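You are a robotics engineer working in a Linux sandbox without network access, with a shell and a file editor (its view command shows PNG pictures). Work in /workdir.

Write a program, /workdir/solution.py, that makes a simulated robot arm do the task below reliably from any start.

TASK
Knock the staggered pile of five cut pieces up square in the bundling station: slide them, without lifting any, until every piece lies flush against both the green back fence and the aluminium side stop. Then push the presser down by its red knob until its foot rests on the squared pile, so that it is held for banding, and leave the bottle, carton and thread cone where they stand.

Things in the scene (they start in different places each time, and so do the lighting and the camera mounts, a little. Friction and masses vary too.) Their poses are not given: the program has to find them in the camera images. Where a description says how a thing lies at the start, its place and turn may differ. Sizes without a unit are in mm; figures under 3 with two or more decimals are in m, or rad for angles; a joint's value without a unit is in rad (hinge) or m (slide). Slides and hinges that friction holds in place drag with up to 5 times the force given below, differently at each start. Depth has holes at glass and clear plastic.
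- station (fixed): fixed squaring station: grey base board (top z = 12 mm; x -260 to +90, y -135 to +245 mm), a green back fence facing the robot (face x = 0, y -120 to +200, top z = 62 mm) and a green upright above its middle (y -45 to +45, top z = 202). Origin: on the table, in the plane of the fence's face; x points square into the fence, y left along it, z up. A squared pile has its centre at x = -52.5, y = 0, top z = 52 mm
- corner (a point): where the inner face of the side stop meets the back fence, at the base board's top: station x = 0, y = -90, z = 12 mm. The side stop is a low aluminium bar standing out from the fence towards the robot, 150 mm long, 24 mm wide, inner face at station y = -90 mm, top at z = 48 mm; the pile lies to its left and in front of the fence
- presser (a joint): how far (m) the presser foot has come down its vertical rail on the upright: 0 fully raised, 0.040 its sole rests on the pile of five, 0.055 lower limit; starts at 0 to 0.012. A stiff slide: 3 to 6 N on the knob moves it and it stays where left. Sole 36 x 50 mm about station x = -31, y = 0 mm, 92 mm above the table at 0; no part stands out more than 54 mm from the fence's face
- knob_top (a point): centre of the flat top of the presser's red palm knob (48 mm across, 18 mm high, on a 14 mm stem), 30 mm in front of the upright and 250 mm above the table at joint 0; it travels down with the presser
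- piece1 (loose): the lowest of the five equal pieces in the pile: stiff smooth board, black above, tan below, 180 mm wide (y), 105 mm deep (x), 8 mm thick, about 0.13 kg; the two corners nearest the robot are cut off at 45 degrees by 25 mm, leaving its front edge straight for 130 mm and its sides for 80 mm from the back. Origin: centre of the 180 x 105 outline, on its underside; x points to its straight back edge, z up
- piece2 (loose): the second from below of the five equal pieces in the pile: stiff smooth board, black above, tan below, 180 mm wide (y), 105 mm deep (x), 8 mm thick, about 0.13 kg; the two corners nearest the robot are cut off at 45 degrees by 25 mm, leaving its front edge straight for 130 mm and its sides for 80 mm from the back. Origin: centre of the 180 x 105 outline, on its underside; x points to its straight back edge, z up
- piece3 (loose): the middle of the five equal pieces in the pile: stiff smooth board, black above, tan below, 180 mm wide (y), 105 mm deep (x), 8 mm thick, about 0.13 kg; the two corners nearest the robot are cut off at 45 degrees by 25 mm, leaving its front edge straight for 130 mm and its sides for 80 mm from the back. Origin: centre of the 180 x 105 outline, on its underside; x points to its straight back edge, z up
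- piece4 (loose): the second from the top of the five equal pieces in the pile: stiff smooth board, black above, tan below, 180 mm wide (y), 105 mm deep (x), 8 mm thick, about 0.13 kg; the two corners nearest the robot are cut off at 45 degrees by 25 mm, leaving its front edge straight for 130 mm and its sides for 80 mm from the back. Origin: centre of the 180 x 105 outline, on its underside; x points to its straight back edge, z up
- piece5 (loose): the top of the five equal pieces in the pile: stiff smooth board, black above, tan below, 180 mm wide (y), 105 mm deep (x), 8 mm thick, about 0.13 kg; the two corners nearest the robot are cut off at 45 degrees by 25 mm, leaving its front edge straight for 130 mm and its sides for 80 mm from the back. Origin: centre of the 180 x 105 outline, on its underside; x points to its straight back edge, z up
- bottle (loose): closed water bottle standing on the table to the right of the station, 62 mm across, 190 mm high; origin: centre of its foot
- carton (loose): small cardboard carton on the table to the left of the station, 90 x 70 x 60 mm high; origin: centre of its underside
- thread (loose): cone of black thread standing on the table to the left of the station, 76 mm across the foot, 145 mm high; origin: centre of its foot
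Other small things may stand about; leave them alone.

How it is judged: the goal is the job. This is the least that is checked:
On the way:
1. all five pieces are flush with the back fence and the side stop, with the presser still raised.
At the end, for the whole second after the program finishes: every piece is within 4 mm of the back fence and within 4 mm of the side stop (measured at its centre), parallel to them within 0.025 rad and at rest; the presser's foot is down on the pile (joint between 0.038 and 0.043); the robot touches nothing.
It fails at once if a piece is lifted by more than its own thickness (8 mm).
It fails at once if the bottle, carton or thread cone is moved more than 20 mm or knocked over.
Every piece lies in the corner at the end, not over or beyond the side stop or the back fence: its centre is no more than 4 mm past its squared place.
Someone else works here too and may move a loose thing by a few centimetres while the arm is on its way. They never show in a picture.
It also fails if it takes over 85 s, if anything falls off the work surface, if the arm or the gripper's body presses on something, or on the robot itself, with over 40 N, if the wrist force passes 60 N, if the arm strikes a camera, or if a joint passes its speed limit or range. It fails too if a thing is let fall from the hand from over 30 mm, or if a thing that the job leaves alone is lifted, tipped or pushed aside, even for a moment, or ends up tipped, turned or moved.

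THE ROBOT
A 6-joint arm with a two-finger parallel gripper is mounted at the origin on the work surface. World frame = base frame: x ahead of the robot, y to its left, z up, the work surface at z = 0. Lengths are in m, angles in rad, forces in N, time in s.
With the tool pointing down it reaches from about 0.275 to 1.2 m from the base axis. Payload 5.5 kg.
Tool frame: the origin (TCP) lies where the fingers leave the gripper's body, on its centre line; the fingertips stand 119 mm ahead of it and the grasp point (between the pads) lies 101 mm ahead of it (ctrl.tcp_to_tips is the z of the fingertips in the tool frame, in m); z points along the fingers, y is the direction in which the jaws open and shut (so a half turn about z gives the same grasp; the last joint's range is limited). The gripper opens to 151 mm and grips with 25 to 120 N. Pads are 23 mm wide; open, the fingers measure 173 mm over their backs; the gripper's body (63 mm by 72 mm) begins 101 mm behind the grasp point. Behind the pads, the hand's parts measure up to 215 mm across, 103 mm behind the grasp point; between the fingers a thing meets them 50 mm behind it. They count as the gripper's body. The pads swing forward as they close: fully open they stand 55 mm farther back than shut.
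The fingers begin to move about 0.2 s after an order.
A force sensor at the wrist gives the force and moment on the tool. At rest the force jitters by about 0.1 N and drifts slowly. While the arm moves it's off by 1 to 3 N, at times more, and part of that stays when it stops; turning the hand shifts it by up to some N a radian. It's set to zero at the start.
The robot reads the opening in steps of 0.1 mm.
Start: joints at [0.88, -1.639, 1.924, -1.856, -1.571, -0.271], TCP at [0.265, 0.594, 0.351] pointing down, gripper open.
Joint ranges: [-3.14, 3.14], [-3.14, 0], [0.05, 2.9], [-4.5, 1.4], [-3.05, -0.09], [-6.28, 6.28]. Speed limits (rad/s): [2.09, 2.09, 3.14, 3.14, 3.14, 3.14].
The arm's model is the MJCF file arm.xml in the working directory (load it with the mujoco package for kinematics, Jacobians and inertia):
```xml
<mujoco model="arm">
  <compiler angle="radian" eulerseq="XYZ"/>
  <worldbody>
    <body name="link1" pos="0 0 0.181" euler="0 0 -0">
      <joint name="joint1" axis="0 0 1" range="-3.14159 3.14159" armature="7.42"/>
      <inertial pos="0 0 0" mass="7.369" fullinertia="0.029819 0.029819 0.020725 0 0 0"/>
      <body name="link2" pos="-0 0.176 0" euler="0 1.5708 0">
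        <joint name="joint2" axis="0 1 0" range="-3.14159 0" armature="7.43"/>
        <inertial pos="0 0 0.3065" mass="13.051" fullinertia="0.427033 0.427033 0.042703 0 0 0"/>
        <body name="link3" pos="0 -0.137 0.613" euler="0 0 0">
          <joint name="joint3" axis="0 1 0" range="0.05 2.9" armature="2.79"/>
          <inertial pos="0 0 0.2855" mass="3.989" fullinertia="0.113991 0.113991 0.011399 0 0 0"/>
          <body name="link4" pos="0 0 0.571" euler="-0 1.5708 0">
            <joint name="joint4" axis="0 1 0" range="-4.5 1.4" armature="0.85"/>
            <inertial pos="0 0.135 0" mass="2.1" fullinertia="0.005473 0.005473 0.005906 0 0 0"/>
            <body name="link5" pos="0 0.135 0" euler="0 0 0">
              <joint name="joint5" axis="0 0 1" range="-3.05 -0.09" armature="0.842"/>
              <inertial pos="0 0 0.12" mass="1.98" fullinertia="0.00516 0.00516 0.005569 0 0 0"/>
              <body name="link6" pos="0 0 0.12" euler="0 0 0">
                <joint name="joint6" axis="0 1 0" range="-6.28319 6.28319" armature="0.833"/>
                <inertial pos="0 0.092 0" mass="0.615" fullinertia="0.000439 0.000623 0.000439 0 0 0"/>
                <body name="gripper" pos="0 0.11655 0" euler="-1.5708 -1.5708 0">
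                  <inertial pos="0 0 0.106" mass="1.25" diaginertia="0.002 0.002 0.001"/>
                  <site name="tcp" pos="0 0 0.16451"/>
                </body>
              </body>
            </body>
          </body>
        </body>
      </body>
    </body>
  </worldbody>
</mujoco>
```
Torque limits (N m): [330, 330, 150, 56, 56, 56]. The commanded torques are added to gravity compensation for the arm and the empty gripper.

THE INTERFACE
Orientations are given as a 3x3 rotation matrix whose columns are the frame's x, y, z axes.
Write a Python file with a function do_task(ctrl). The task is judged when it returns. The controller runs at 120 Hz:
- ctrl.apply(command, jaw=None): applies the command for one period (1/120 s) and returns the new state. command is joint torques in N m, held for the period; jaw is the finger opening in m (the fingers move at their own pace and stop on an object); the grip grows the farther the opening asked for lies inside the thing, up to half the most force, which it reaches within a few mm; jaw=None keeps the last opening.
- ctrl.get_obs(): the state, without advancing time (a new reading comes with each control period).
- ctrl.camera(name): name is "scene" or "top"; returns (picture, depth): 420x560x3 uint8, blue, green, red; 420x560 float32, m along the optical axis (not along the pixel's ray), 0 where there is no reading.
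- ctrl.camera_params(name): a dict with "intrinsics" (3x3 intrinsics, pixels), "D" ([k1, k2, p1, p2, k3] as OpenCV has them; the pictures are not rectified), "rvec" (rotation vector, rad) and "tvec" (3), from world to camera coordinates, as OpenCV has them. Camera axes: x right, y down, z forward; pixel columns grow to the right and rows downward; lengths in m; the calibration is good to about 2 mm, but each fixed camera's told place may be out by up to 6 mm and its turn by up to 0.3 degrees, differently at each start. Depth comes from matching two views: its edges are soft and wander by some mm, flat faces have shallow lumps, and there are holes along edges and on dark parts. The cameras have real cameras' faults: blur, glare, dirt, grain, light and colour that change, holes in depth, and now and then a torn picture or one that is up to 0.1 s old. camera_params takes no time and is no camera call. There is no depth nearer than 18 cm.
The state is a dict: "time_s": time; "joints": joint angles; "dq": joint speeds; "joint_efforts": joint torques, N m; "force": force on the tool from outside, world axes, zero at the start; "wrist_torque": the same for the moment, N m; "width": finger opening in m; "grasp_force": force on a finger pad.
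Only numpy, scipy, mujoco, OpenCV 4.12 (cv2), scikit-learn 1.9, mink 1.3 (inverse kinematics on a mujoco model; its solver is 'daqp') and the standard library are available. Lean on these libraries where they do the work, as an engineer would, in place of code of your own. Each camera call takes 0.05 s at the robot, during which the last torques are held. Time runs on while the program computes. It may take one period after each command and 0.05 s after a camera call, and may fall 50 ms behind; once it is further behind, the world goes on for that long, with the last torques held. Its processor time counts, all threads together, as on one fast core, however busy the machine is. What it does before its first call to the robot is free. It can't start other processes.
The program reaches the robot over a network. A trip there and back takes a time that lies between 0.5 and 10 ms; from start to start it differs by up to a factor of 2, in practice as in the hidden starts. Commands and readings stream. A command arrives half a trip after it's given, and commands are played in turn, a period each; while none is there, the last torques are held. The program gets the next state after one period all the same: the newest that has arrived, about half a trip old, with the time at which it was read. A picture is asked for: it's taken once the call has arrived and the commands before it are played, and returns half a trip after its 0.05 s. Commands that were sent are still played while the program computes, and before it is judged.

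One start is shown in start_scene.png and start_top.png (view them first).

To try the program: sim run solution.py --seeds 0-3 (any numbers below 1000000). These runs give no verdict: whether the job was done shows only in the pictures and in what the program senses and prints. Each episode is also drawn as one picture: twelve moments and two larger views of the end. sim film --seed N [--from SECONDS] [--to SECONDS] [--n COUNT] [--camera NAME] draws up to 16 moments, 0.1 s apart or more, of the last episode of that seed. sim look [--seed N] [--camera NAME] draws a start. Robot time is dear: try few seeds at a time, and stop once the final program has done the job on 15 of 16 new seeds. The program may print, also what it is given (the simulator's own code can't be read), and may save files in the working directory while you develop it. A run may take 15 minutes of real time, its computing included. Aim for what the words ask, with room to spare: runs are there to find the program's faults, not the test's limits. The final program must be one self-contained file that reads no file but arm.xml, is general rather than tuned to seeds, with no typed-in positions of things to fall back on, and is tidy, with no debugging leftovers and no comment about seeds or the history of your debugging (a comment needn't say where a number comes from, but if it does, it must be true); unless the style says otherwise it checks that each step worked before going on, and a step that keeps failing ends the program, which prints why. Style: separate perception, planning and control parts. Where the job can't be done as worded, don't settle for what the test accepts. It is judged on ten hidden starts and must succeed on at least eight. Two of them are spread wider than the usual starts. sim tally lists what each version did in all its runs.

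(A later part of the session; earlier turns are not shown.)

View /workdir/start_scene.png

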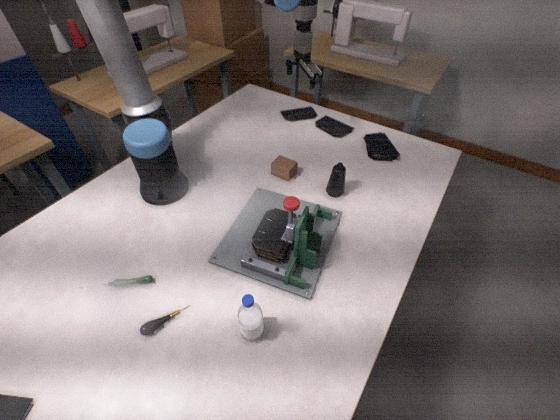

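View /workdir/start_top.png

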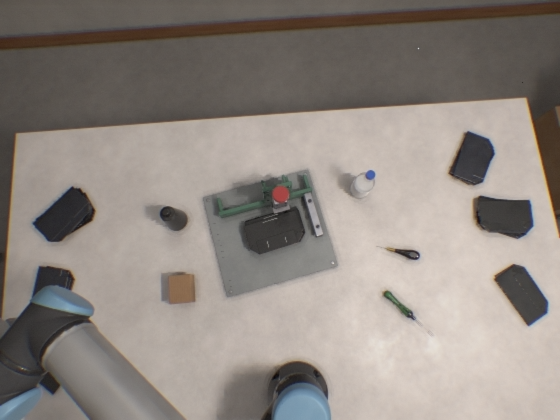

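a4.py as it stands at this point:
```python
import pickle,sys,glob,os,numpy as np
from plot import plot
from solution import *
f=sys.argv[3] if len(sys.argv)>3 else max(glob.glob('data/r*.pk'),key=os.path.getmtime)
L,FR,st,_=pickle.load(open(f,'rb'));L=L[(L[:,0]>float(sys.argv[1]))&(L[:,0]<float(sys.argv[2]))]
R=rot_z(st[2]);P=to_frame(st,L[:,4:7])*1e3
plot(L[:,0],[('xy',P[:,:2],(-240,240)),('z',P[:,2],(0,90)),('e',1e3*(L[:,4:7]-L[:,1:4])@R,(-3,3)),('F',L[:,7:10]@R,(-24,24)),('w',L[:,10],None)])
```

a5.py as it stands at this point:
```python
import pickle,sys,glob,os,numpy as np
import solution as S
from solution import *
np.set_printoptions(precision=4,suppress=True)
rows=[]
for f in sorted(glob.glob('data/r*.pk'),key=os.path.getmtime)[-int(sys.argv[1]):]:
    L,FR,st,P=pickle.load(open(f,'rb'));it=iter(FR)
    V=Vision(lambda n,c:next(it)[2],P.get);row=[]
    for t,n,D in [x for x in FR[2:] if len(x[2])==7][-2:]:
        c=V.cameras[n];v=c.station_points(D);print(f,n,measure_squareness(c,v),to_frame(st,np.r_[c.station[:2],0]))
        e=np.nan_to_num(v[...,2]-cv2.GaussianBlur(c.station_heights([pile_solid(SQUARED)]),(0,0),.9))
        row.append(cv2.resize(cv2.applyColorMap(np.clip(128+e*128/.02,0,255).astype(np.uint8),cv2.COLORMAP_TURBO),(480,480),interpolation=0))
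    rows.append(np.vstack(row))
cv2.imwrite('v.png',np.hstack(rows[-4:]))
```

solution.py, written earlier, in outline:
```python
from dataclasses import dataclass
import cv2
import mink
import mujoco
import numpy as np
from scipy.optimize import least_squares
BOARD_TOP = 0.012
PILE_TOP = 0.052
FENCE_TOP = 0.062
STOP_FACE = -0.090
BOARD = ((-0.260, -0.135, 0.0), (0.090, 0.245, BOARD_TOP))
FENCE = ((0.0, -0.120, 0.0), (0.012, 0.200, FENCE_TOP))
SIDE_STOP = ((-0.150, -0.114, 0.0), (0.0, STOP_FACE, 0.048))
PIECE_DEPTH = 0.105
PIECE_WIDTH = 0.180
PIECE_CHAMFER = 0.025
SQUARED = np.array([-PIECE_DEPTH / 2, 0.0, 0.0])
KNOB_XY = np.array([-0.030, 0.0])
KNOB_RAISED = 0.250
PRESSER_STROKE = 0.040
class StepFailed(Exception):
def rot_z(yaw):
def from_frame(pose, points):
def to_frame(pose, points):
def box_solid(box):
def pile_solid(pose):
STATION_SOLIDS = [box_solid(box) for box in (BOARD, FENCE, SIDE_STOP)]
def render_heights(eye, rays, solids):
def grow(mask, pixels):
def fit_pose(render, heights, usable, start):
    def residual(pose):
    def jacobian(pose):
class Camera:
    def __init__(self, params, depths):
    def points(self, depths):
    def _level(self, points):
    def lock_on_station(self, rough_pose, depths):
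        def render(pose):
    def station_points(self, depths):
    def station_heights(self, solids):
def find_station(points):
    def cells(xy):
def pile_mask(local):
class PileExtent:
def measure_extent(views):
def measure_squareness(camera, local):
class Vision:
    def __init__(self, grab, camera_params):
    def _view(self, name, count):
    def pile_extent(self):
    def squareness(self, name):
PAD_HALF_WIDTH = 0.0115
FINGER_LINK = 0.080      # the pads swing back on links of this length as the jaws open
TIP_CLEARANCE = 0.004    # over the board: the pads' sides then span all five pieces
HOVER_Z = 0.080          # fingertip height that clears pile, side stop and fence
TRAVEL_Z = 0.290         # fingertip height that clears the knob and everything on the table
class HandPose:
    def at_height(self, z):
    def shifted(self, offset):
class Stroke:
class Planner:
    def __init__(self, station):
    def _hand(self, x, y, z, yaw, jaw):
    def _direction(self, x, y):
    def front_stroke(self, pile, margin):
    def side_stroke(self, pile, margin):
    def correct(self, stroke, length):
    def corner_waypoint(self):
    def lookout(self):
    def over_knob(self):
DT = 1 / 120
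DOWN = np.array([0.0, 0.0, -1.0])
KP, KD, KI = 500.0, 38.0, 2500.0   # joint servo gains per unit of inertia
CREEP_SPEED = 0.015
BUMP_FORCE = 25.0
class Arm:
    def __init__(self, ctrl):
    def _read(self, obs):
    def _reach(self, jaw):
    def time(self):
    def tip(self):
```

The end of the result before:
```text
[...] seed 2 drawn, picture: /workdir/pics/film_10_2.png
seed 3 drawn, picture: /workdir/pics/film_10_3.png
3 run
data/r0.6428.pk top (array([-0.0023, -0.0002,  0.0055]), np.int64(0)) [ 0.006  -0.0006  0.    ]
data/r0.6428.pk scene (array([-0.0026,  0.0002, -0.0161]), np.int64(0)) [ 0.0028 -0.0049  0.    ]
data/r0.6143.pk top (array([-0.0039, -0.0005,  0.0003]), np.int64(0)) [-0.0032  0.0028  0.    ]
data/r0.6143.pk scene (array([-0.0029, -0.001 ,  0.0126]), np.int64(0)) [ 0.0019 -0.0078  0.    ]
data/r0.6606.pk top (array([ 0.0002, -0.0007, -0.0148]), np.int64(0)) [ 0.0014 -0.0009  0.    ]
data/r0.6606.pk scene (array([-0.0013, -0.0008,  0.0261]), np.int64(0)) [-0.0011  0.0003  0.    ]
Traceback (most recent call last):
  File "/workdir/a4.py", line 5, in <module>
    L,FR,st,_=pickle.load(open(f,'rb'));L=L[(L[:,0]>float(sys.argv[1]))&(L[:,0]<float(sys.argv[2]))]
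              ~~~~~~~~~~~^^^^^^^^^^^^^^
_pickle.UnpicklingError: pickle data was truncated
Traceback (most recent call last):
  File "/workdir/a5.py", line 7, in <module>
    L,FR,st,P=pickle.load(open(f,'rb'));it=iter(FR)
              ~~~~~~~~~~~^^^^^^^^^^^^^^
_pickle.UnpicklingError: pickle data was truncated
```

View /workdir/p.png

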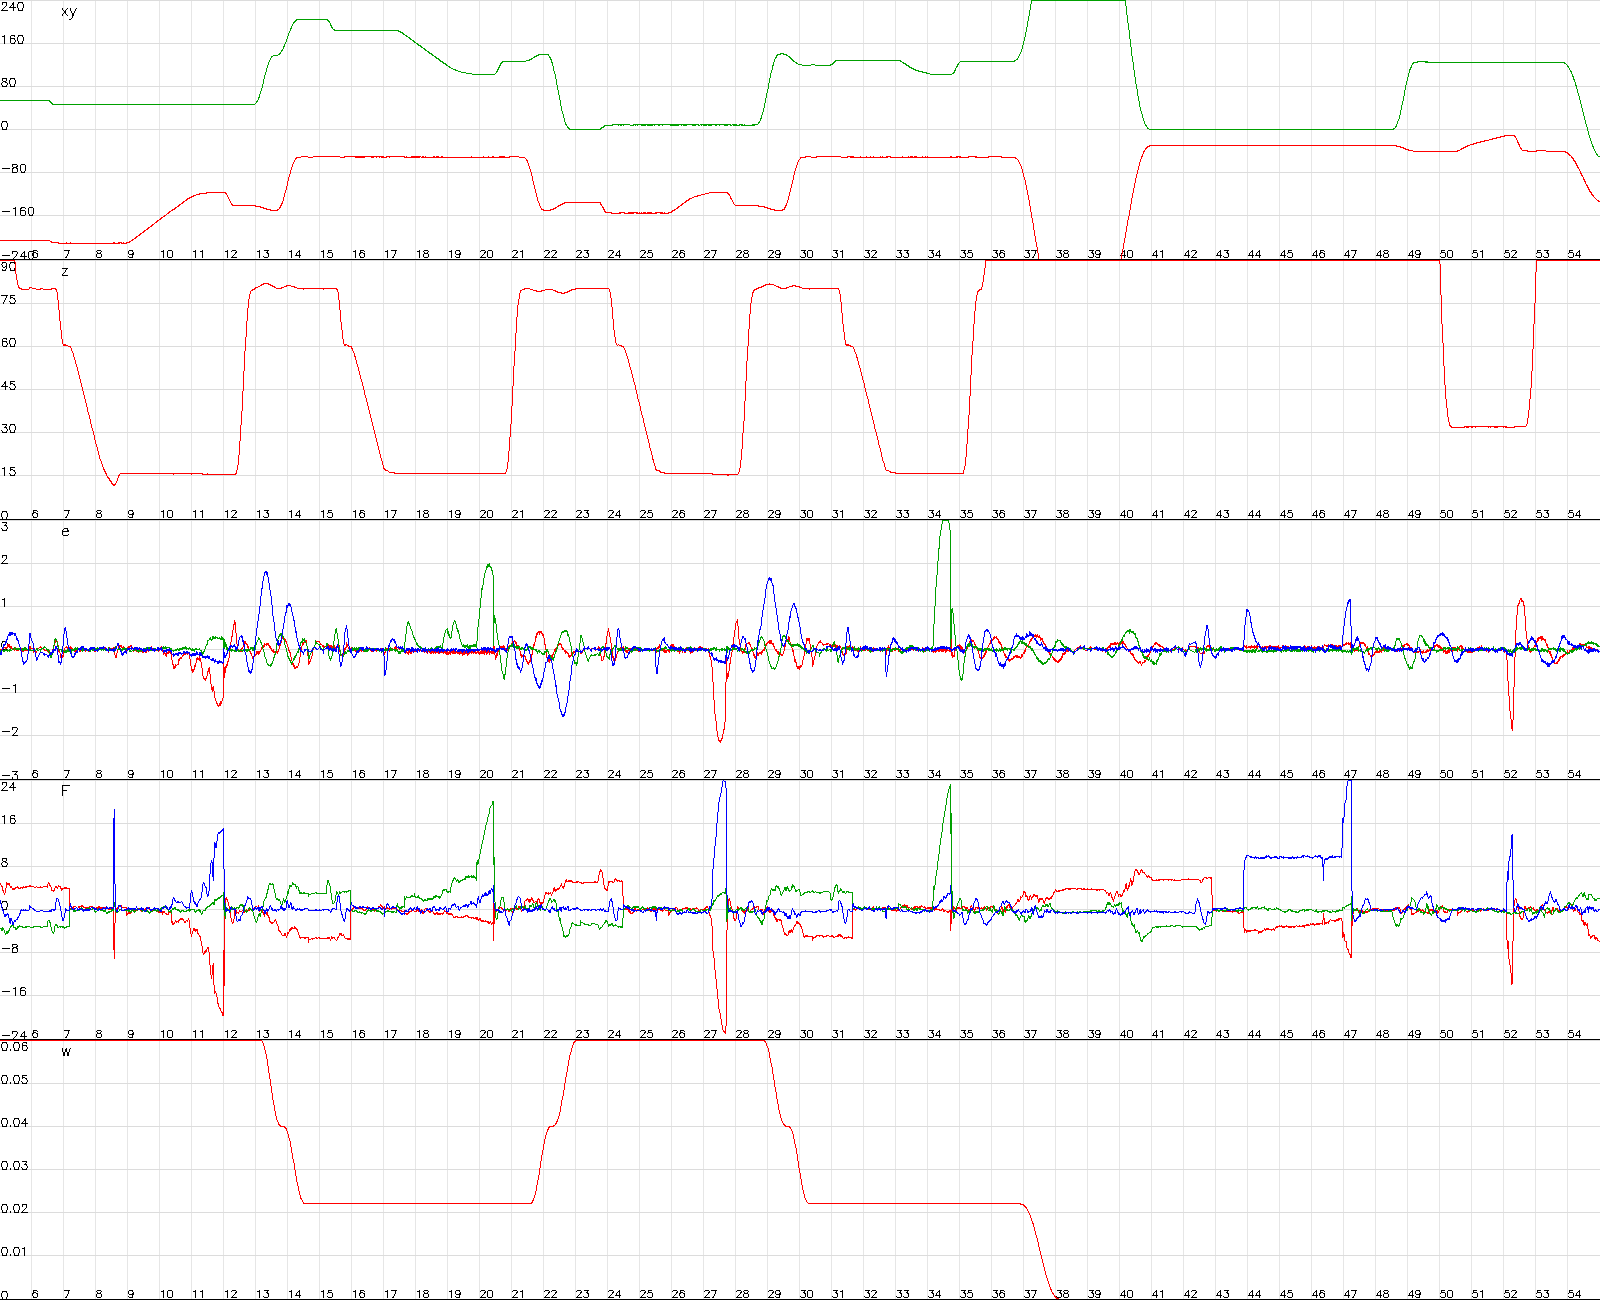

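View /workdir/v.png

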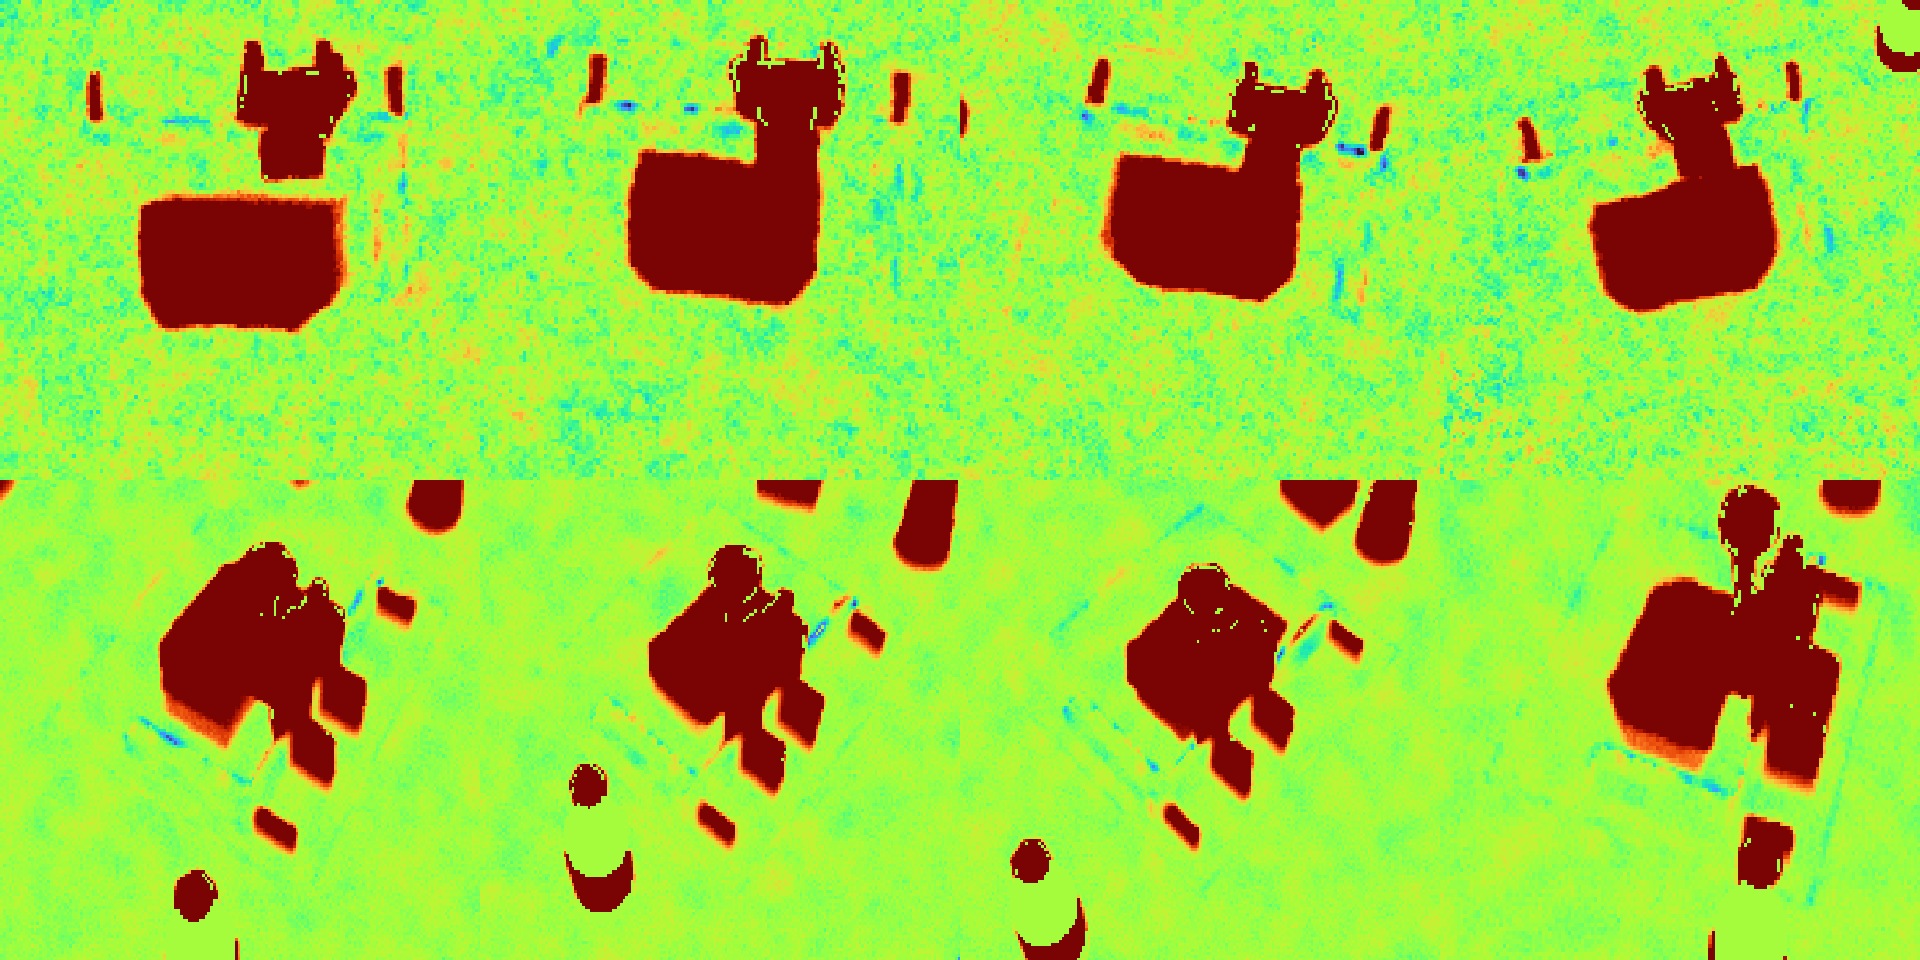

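```bash
cd /workdir; rm data/r0.6284.pk; python3 a4.py 5 55; python3 a5.py 3 >/dev/null; python3 -c "
import cv2;a=cv2.imread('pics/film_10_3.png');print(a.shape);cv2.imwrite('z.png',cv2.resize(a[820:960,260:440],None,fx=6,fy=6,interpolation=cv2.INTER_CUBIC))"
```

View /workdir/pics/film_10_3.png

View /workdir/z.png

View /workdir/p.png

View /workdir/v.png

```text
(1125, 1200, 3)
```

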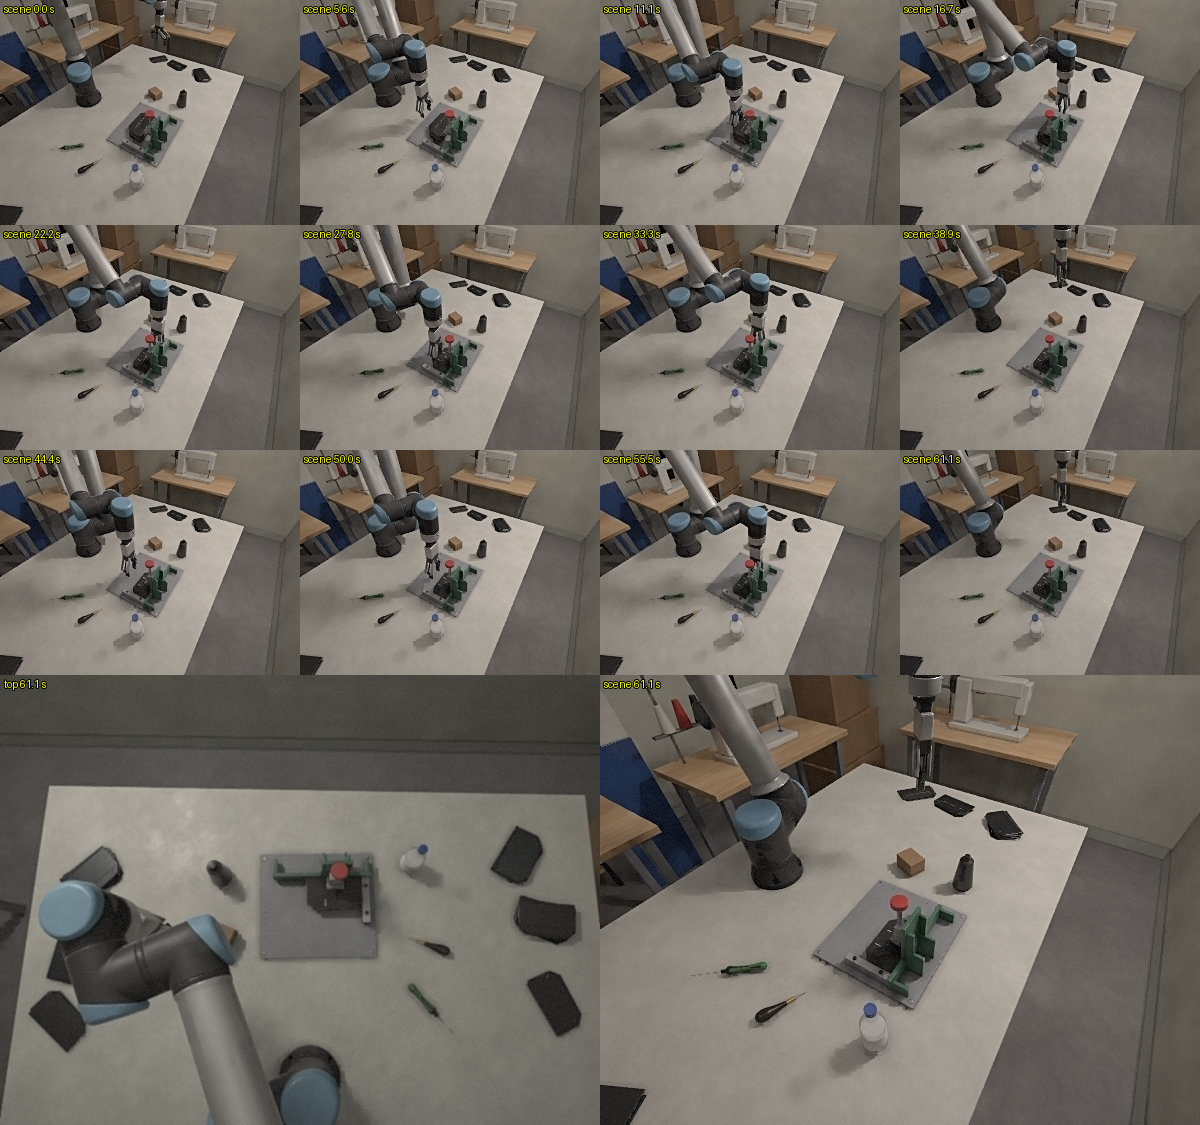

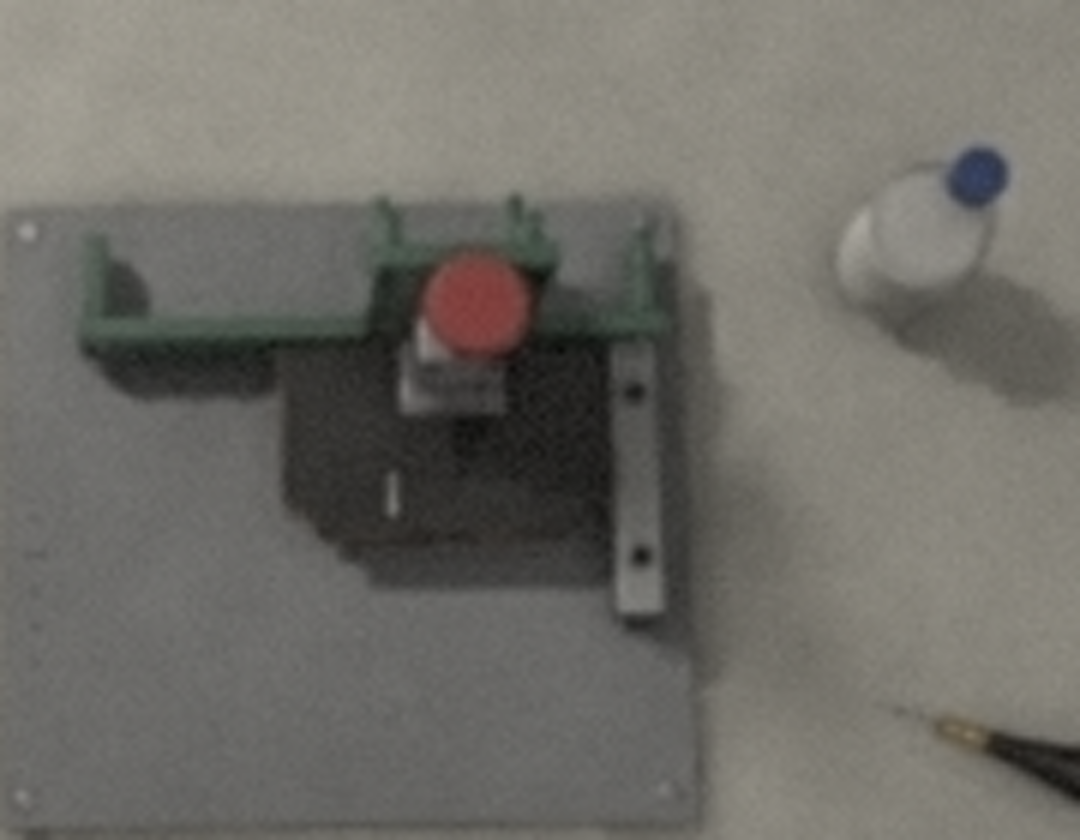

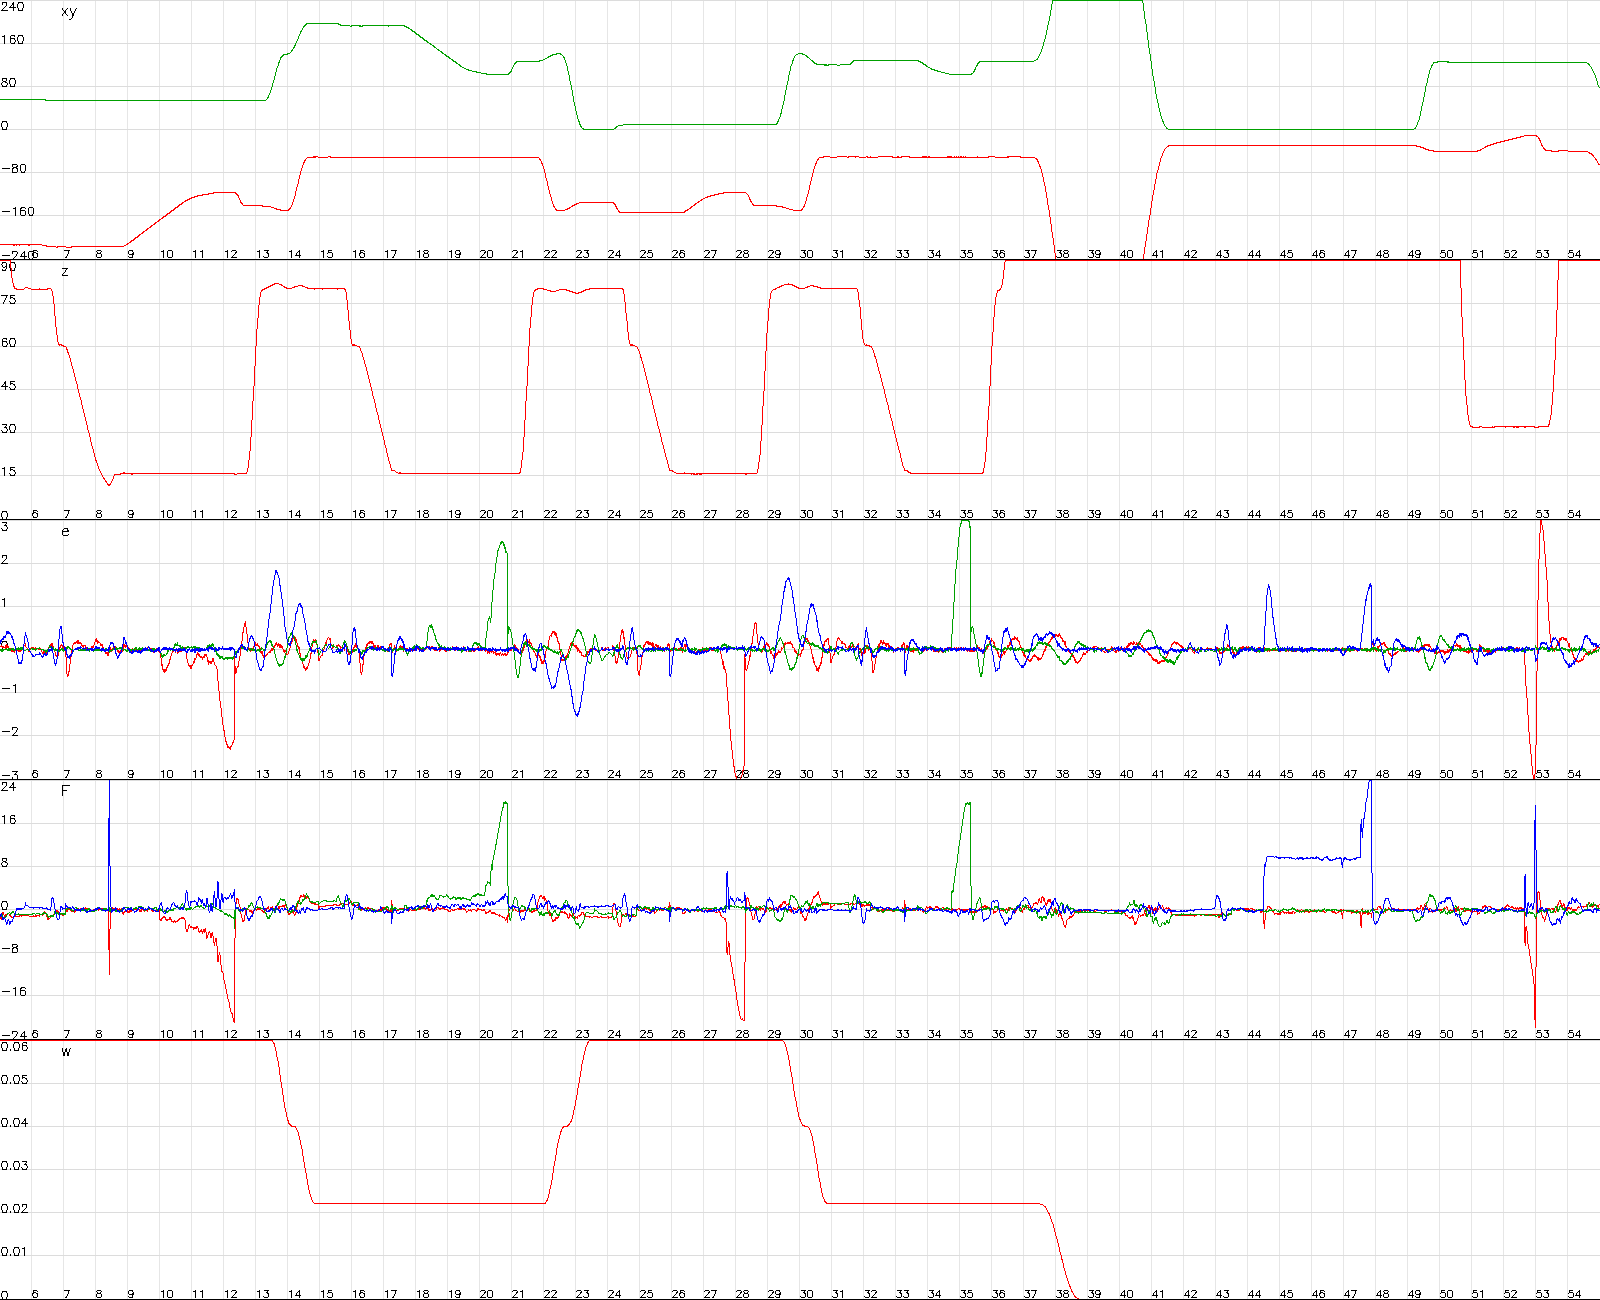

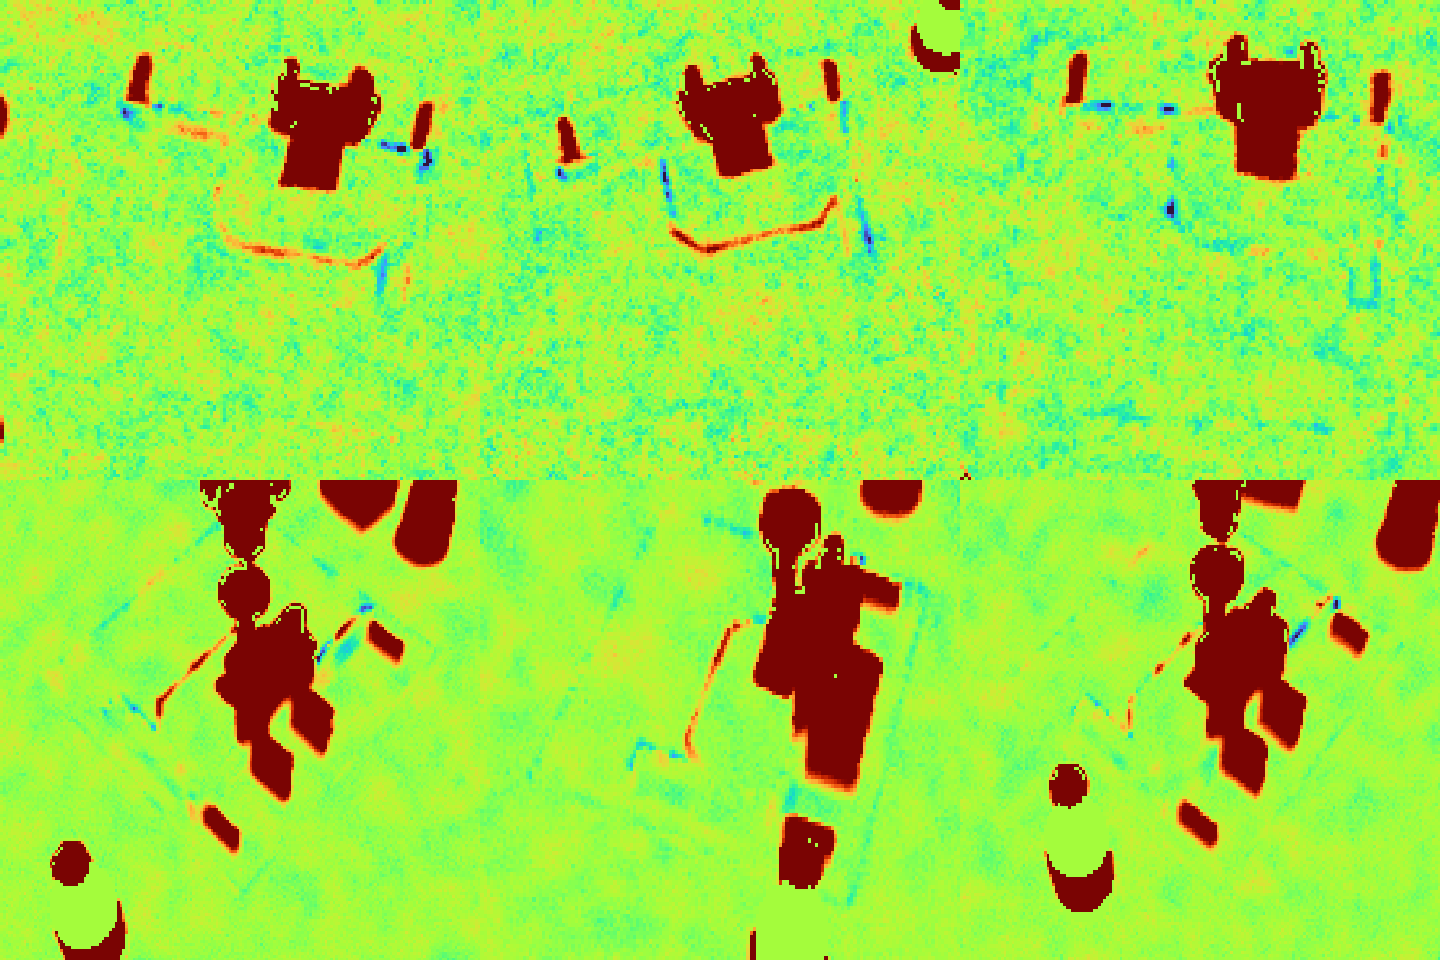

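```bash
cd /workdir; cat > a6.py <<'E'
import pickle,sys,glob,os,numpy as np
from solution import *
np.set_printoptions(precision=2,suppress=True,linewidth=150)
L,FR,st,_=pickle.load(open('data/r0.6143.pk','rb'))
R=rot_z(st[2]);P=to_frame(st,L[:,4:7])*1e3;F=L[:,7:10]@R
for ax,sg in((0,-1),(1,1)):
    m=(L[:,0]>22)&(L[:,0]<36);i=np.argmax(np.where(m,sg*F[:,ax],0))
    print(np.c_[L[:,0],P,F][i-110:i+60:4])
E
python3 a6.py; sim film --seed 1 --from 38.5 --to 38.6 --n 1 --camera top
```

```text
[[  26.49 -121.79    8.29   15.78   -0.19   -0.19   -0.43]
 [  26.52 -121.29    8.29   15.77   -0.18   -0.28   -0.36]
 [  26.56 -120.77    8.27   15.78   -0.3    -0.42   -0.46]
 [  26.59 -120.23    8.28   15.83   -0.18   -0.14   -0.34]
 [  26.62 -119.78    8.29   15.76   -0.11   -0.21   -0.4 ]
 [  26.66 -119.35    8.29   15.74   -0.47   -0.31    0.3 ]
 [  26.69 -118.89    8.29   15.76   -1.08   -0.33    0.47]
 [  26.73 -118.52    8.31   15.73   -1.11   -0.24    0.24]
 [  26.76 -118.11    8.34   15.74   -1.36   -0.32   -0.31]
 [  26.79 -117.69    8.33   15.76   -1.38   -0.26   -0.2 ]
 [  26.82 -117.29    8.29   15.76   -1.69   -0.36   -0.01]
 [  26.86 -116.83    8.33   15.79   -1.68   -0.29   -0.28]
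 [  26.89 -116.58    8.34   15.72   -6.89   -0.13    4.75]
 [  26.93 -116.61    8.3    15.78   -6.64    0.68    4.2 ]
 [  26.96 -116.64    8.33   15.76   -5.44   -0.41   -1.16]
 [  26.99 -116.58    8.32   15.75   -8.16    0.02    1.54]
 [  27.02 -116.56    8.33   15.78   -8.73   -0.09    0.22]
 [  27.06 -116.57    8.32   15.76  -10.03   -0.01    0.06]
 [  27.09 -116.51    8.32   15.77  -11.68   -0.01    0.75]
 [  27.12 -116.52    8.31   15.8   -13.2    -0.09    1.  ]
 [  27.16 -116.55    8.32   15.75  -14.18   -0.01    0.56]
 [  27.19 -116.52    8.32   15.77  -15.68   -0.08    0.91]
 [  27.23 -116.53    8.33   15.76  -16.82    0.01    1.06]
 [  27.26 -116.49    8.3    15.79  -18.32    0.05    1.16]
 [  27.29 -116.51    8.36   15.78  -18.74    0.01    0.38]
 [  27.32 -116.49    8.35   15.77  -20.15    0.11    0.72]
 [  27.36 -116.49    8.34   15.8   -20.01   -0.11    0.39]
 [  27.39 -116.48    8.34   15.78  -20.64    0.14    1.22]
 [  27.43 -116.52    8.34   15.75  -20.43    0.16    1.04]
 [  27.46 -116.62    8.33   15.73  -11.6     0.01    1.08]
 [  27.49 -117.39    8.31   15.69   -0.23   -0.17   -0.34]
 [  27.52 -119.12    8.3    15.71    1.62   -0.45   -0.08]
 [  27.56 -122.04    8.31   15.76    2.03   -0.51   -0.04]
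 [  27.59 -125.97    8.32   15.79    1.07   -0.02   -0.02]
 [  27.62 -130.27    8.33   15.83    0.29   -0.08    0.19]
 [  27.66 -134.39    8.33   15.85   -0.9    -0.41   -0.28]
 [  27.69 -137.69    8.33   15.85   -1.58   -0.5     0.29]
 [  27.73 -139.9     8.35   15.82   -1.99   -0.02    0.05]
 [  27.76 -140.8     8.32   15.83   -1.95   -0.06    0.17]
 [  27.79 -140.91    8.3    15.83   -0.56    0.04    0.19]
 [  27.82 -141.06    8.3    15.9     0.06    0.05   -0.46]
 [  27.86 -141.29    8.33   16.68   -0.01    0.08   -1.58]
 [  27.89 -141.45    8.32   18.65   -0.09    0.09   -2.37]]
[[ 33.42 -51.03 109.08  15.73  -0.03  -0.42  -0.55]
 [ 33.45 -50.98 108.49  15.77   0.19  -0.17  -0.29]
 [ 33.48 -50.99 107.88  15.72  -0.02  -0.11  -0.42]
 [ 33.52 -51.01 107.31  15.73  -0.1   -0.04  -0.31]
 [ 33.55 -51.   106.79  15.76  -0.23   0.28  -0.32]
 [ 33.58 -51.03 106.26  15.74  -0.27   0.08  -0.19]
 [ 33.62 -50.98 105.69  15.76  -0.27  -0.02  -0.34]
 [ 33.65 -50.96 105.21  15.75  -0.04  -0.08  -0.1 ]
 [ 33.68 -51.02 104.76  15.75   0.11  -0.05  -0.24]
 [ 33.72 -50.98 104.24  15.78   0.28   0.06  -0.27]
 [ 33.75 -50.99 103.75  15.76   0.07  -0.    -0.44]
 [ 33.78 -51.01 103.25  15.74   0.22  -0.07  -0.51]
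 [ 33.82 -51.01 102.75  15.76   0.27  -0.02  -0.46]
 [ 33.85 -51.01 102.24  15.74   0.27   0.02  -0.37]
 [ 33.88 -50.96 101.72  15.78  -0.06  -0.25  -0.4 ]
 [ 33.92 -51.01 101.72  15.78  -0.11   3.56   0.31]
 [ 33.95 -51.   101.68  15.78  -0.17   3.89  -0.41]
 [ 33.98 -50.98 101.66  15.77  -0.1    5.5    0.34]
 [ 34.02 -50.96 101.67  15.79  -0.     6.88  -0.15]
 [ 34.05 -51.01 101.66  15.77   0.28   8.11  -0.61]
 [ 34.08 -50.99 101.63  15.78  -0.07   9.78   0.05]
 [ 34.12 -51.02 101.61  15.76  -0.07  11.4   -0.02]
 [ 34.15 -50.98 101.58  15.76  -0.09  12.76  -0.19]
 [ 34.18 -50.98 101.57  15.78  -0.13  14.21   0.26]
 [ 34.22 -51.01 101.56  15.75  -0.28  15.7    0.03]
 [ 34.25 -50.99 101.55  15.77  -0.11  17.    -0.38]
 [ 34.28 -50.99 101.49  15.76  -0.25  18.45   0.25]
 [ 34.32 -50.98 101.52  15.78  -0.18  19.34   0.  ]
 [ 34.35 -50.97 101.51  15.77  -0.16  19.5    0.24]
 [ 34.38 -51.   101.57  15.76  -0.23  19.57   0.24]
 [ 34.42 -50.99 101.54  15.76  -0.12  19.55  -0.14]
 [ 34.45 -51.03 101.5   15.74  -0.02  19.73  -0.12]
 [ 34.48 -50.97 101.71  15.76  -0.19  11.4    0.32]
 [ 34.52 -50.97 102.59  15.78   0.19  -0.12  -0.13]
 [ 34.55 -50.97 104.23  15.78   0.34  -1.79  -0.04]
 [ 34.58 -50.99 107.13  15.78   0.03  -2.13   0.27]
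 [ 34.62 -50.98 110.95  15.78   0.03  -1.31   0.1 ]
 [ 34.65 -51.03 115.26  15.72   0.15  -0.42   0.34]
 [ 34.68 -50.99 119.31  15.74  -0.09   0.41  -0.25]
 [ 34.72 -50.97 122.65  15.76  -0.06   1.08  -0.45]
 [ 34.75 -50.97 124.77  15.74  -0.02   1.49  -0.6 ]
 [ 34.78 -51.02 125.75  15.69  -0.02   1.22  -0.57]
 [ 34.82 -51.02 125.91  15.72   0.25   0.13  -0.41]]
picture: /workdir/pics/part_0_1.png
```

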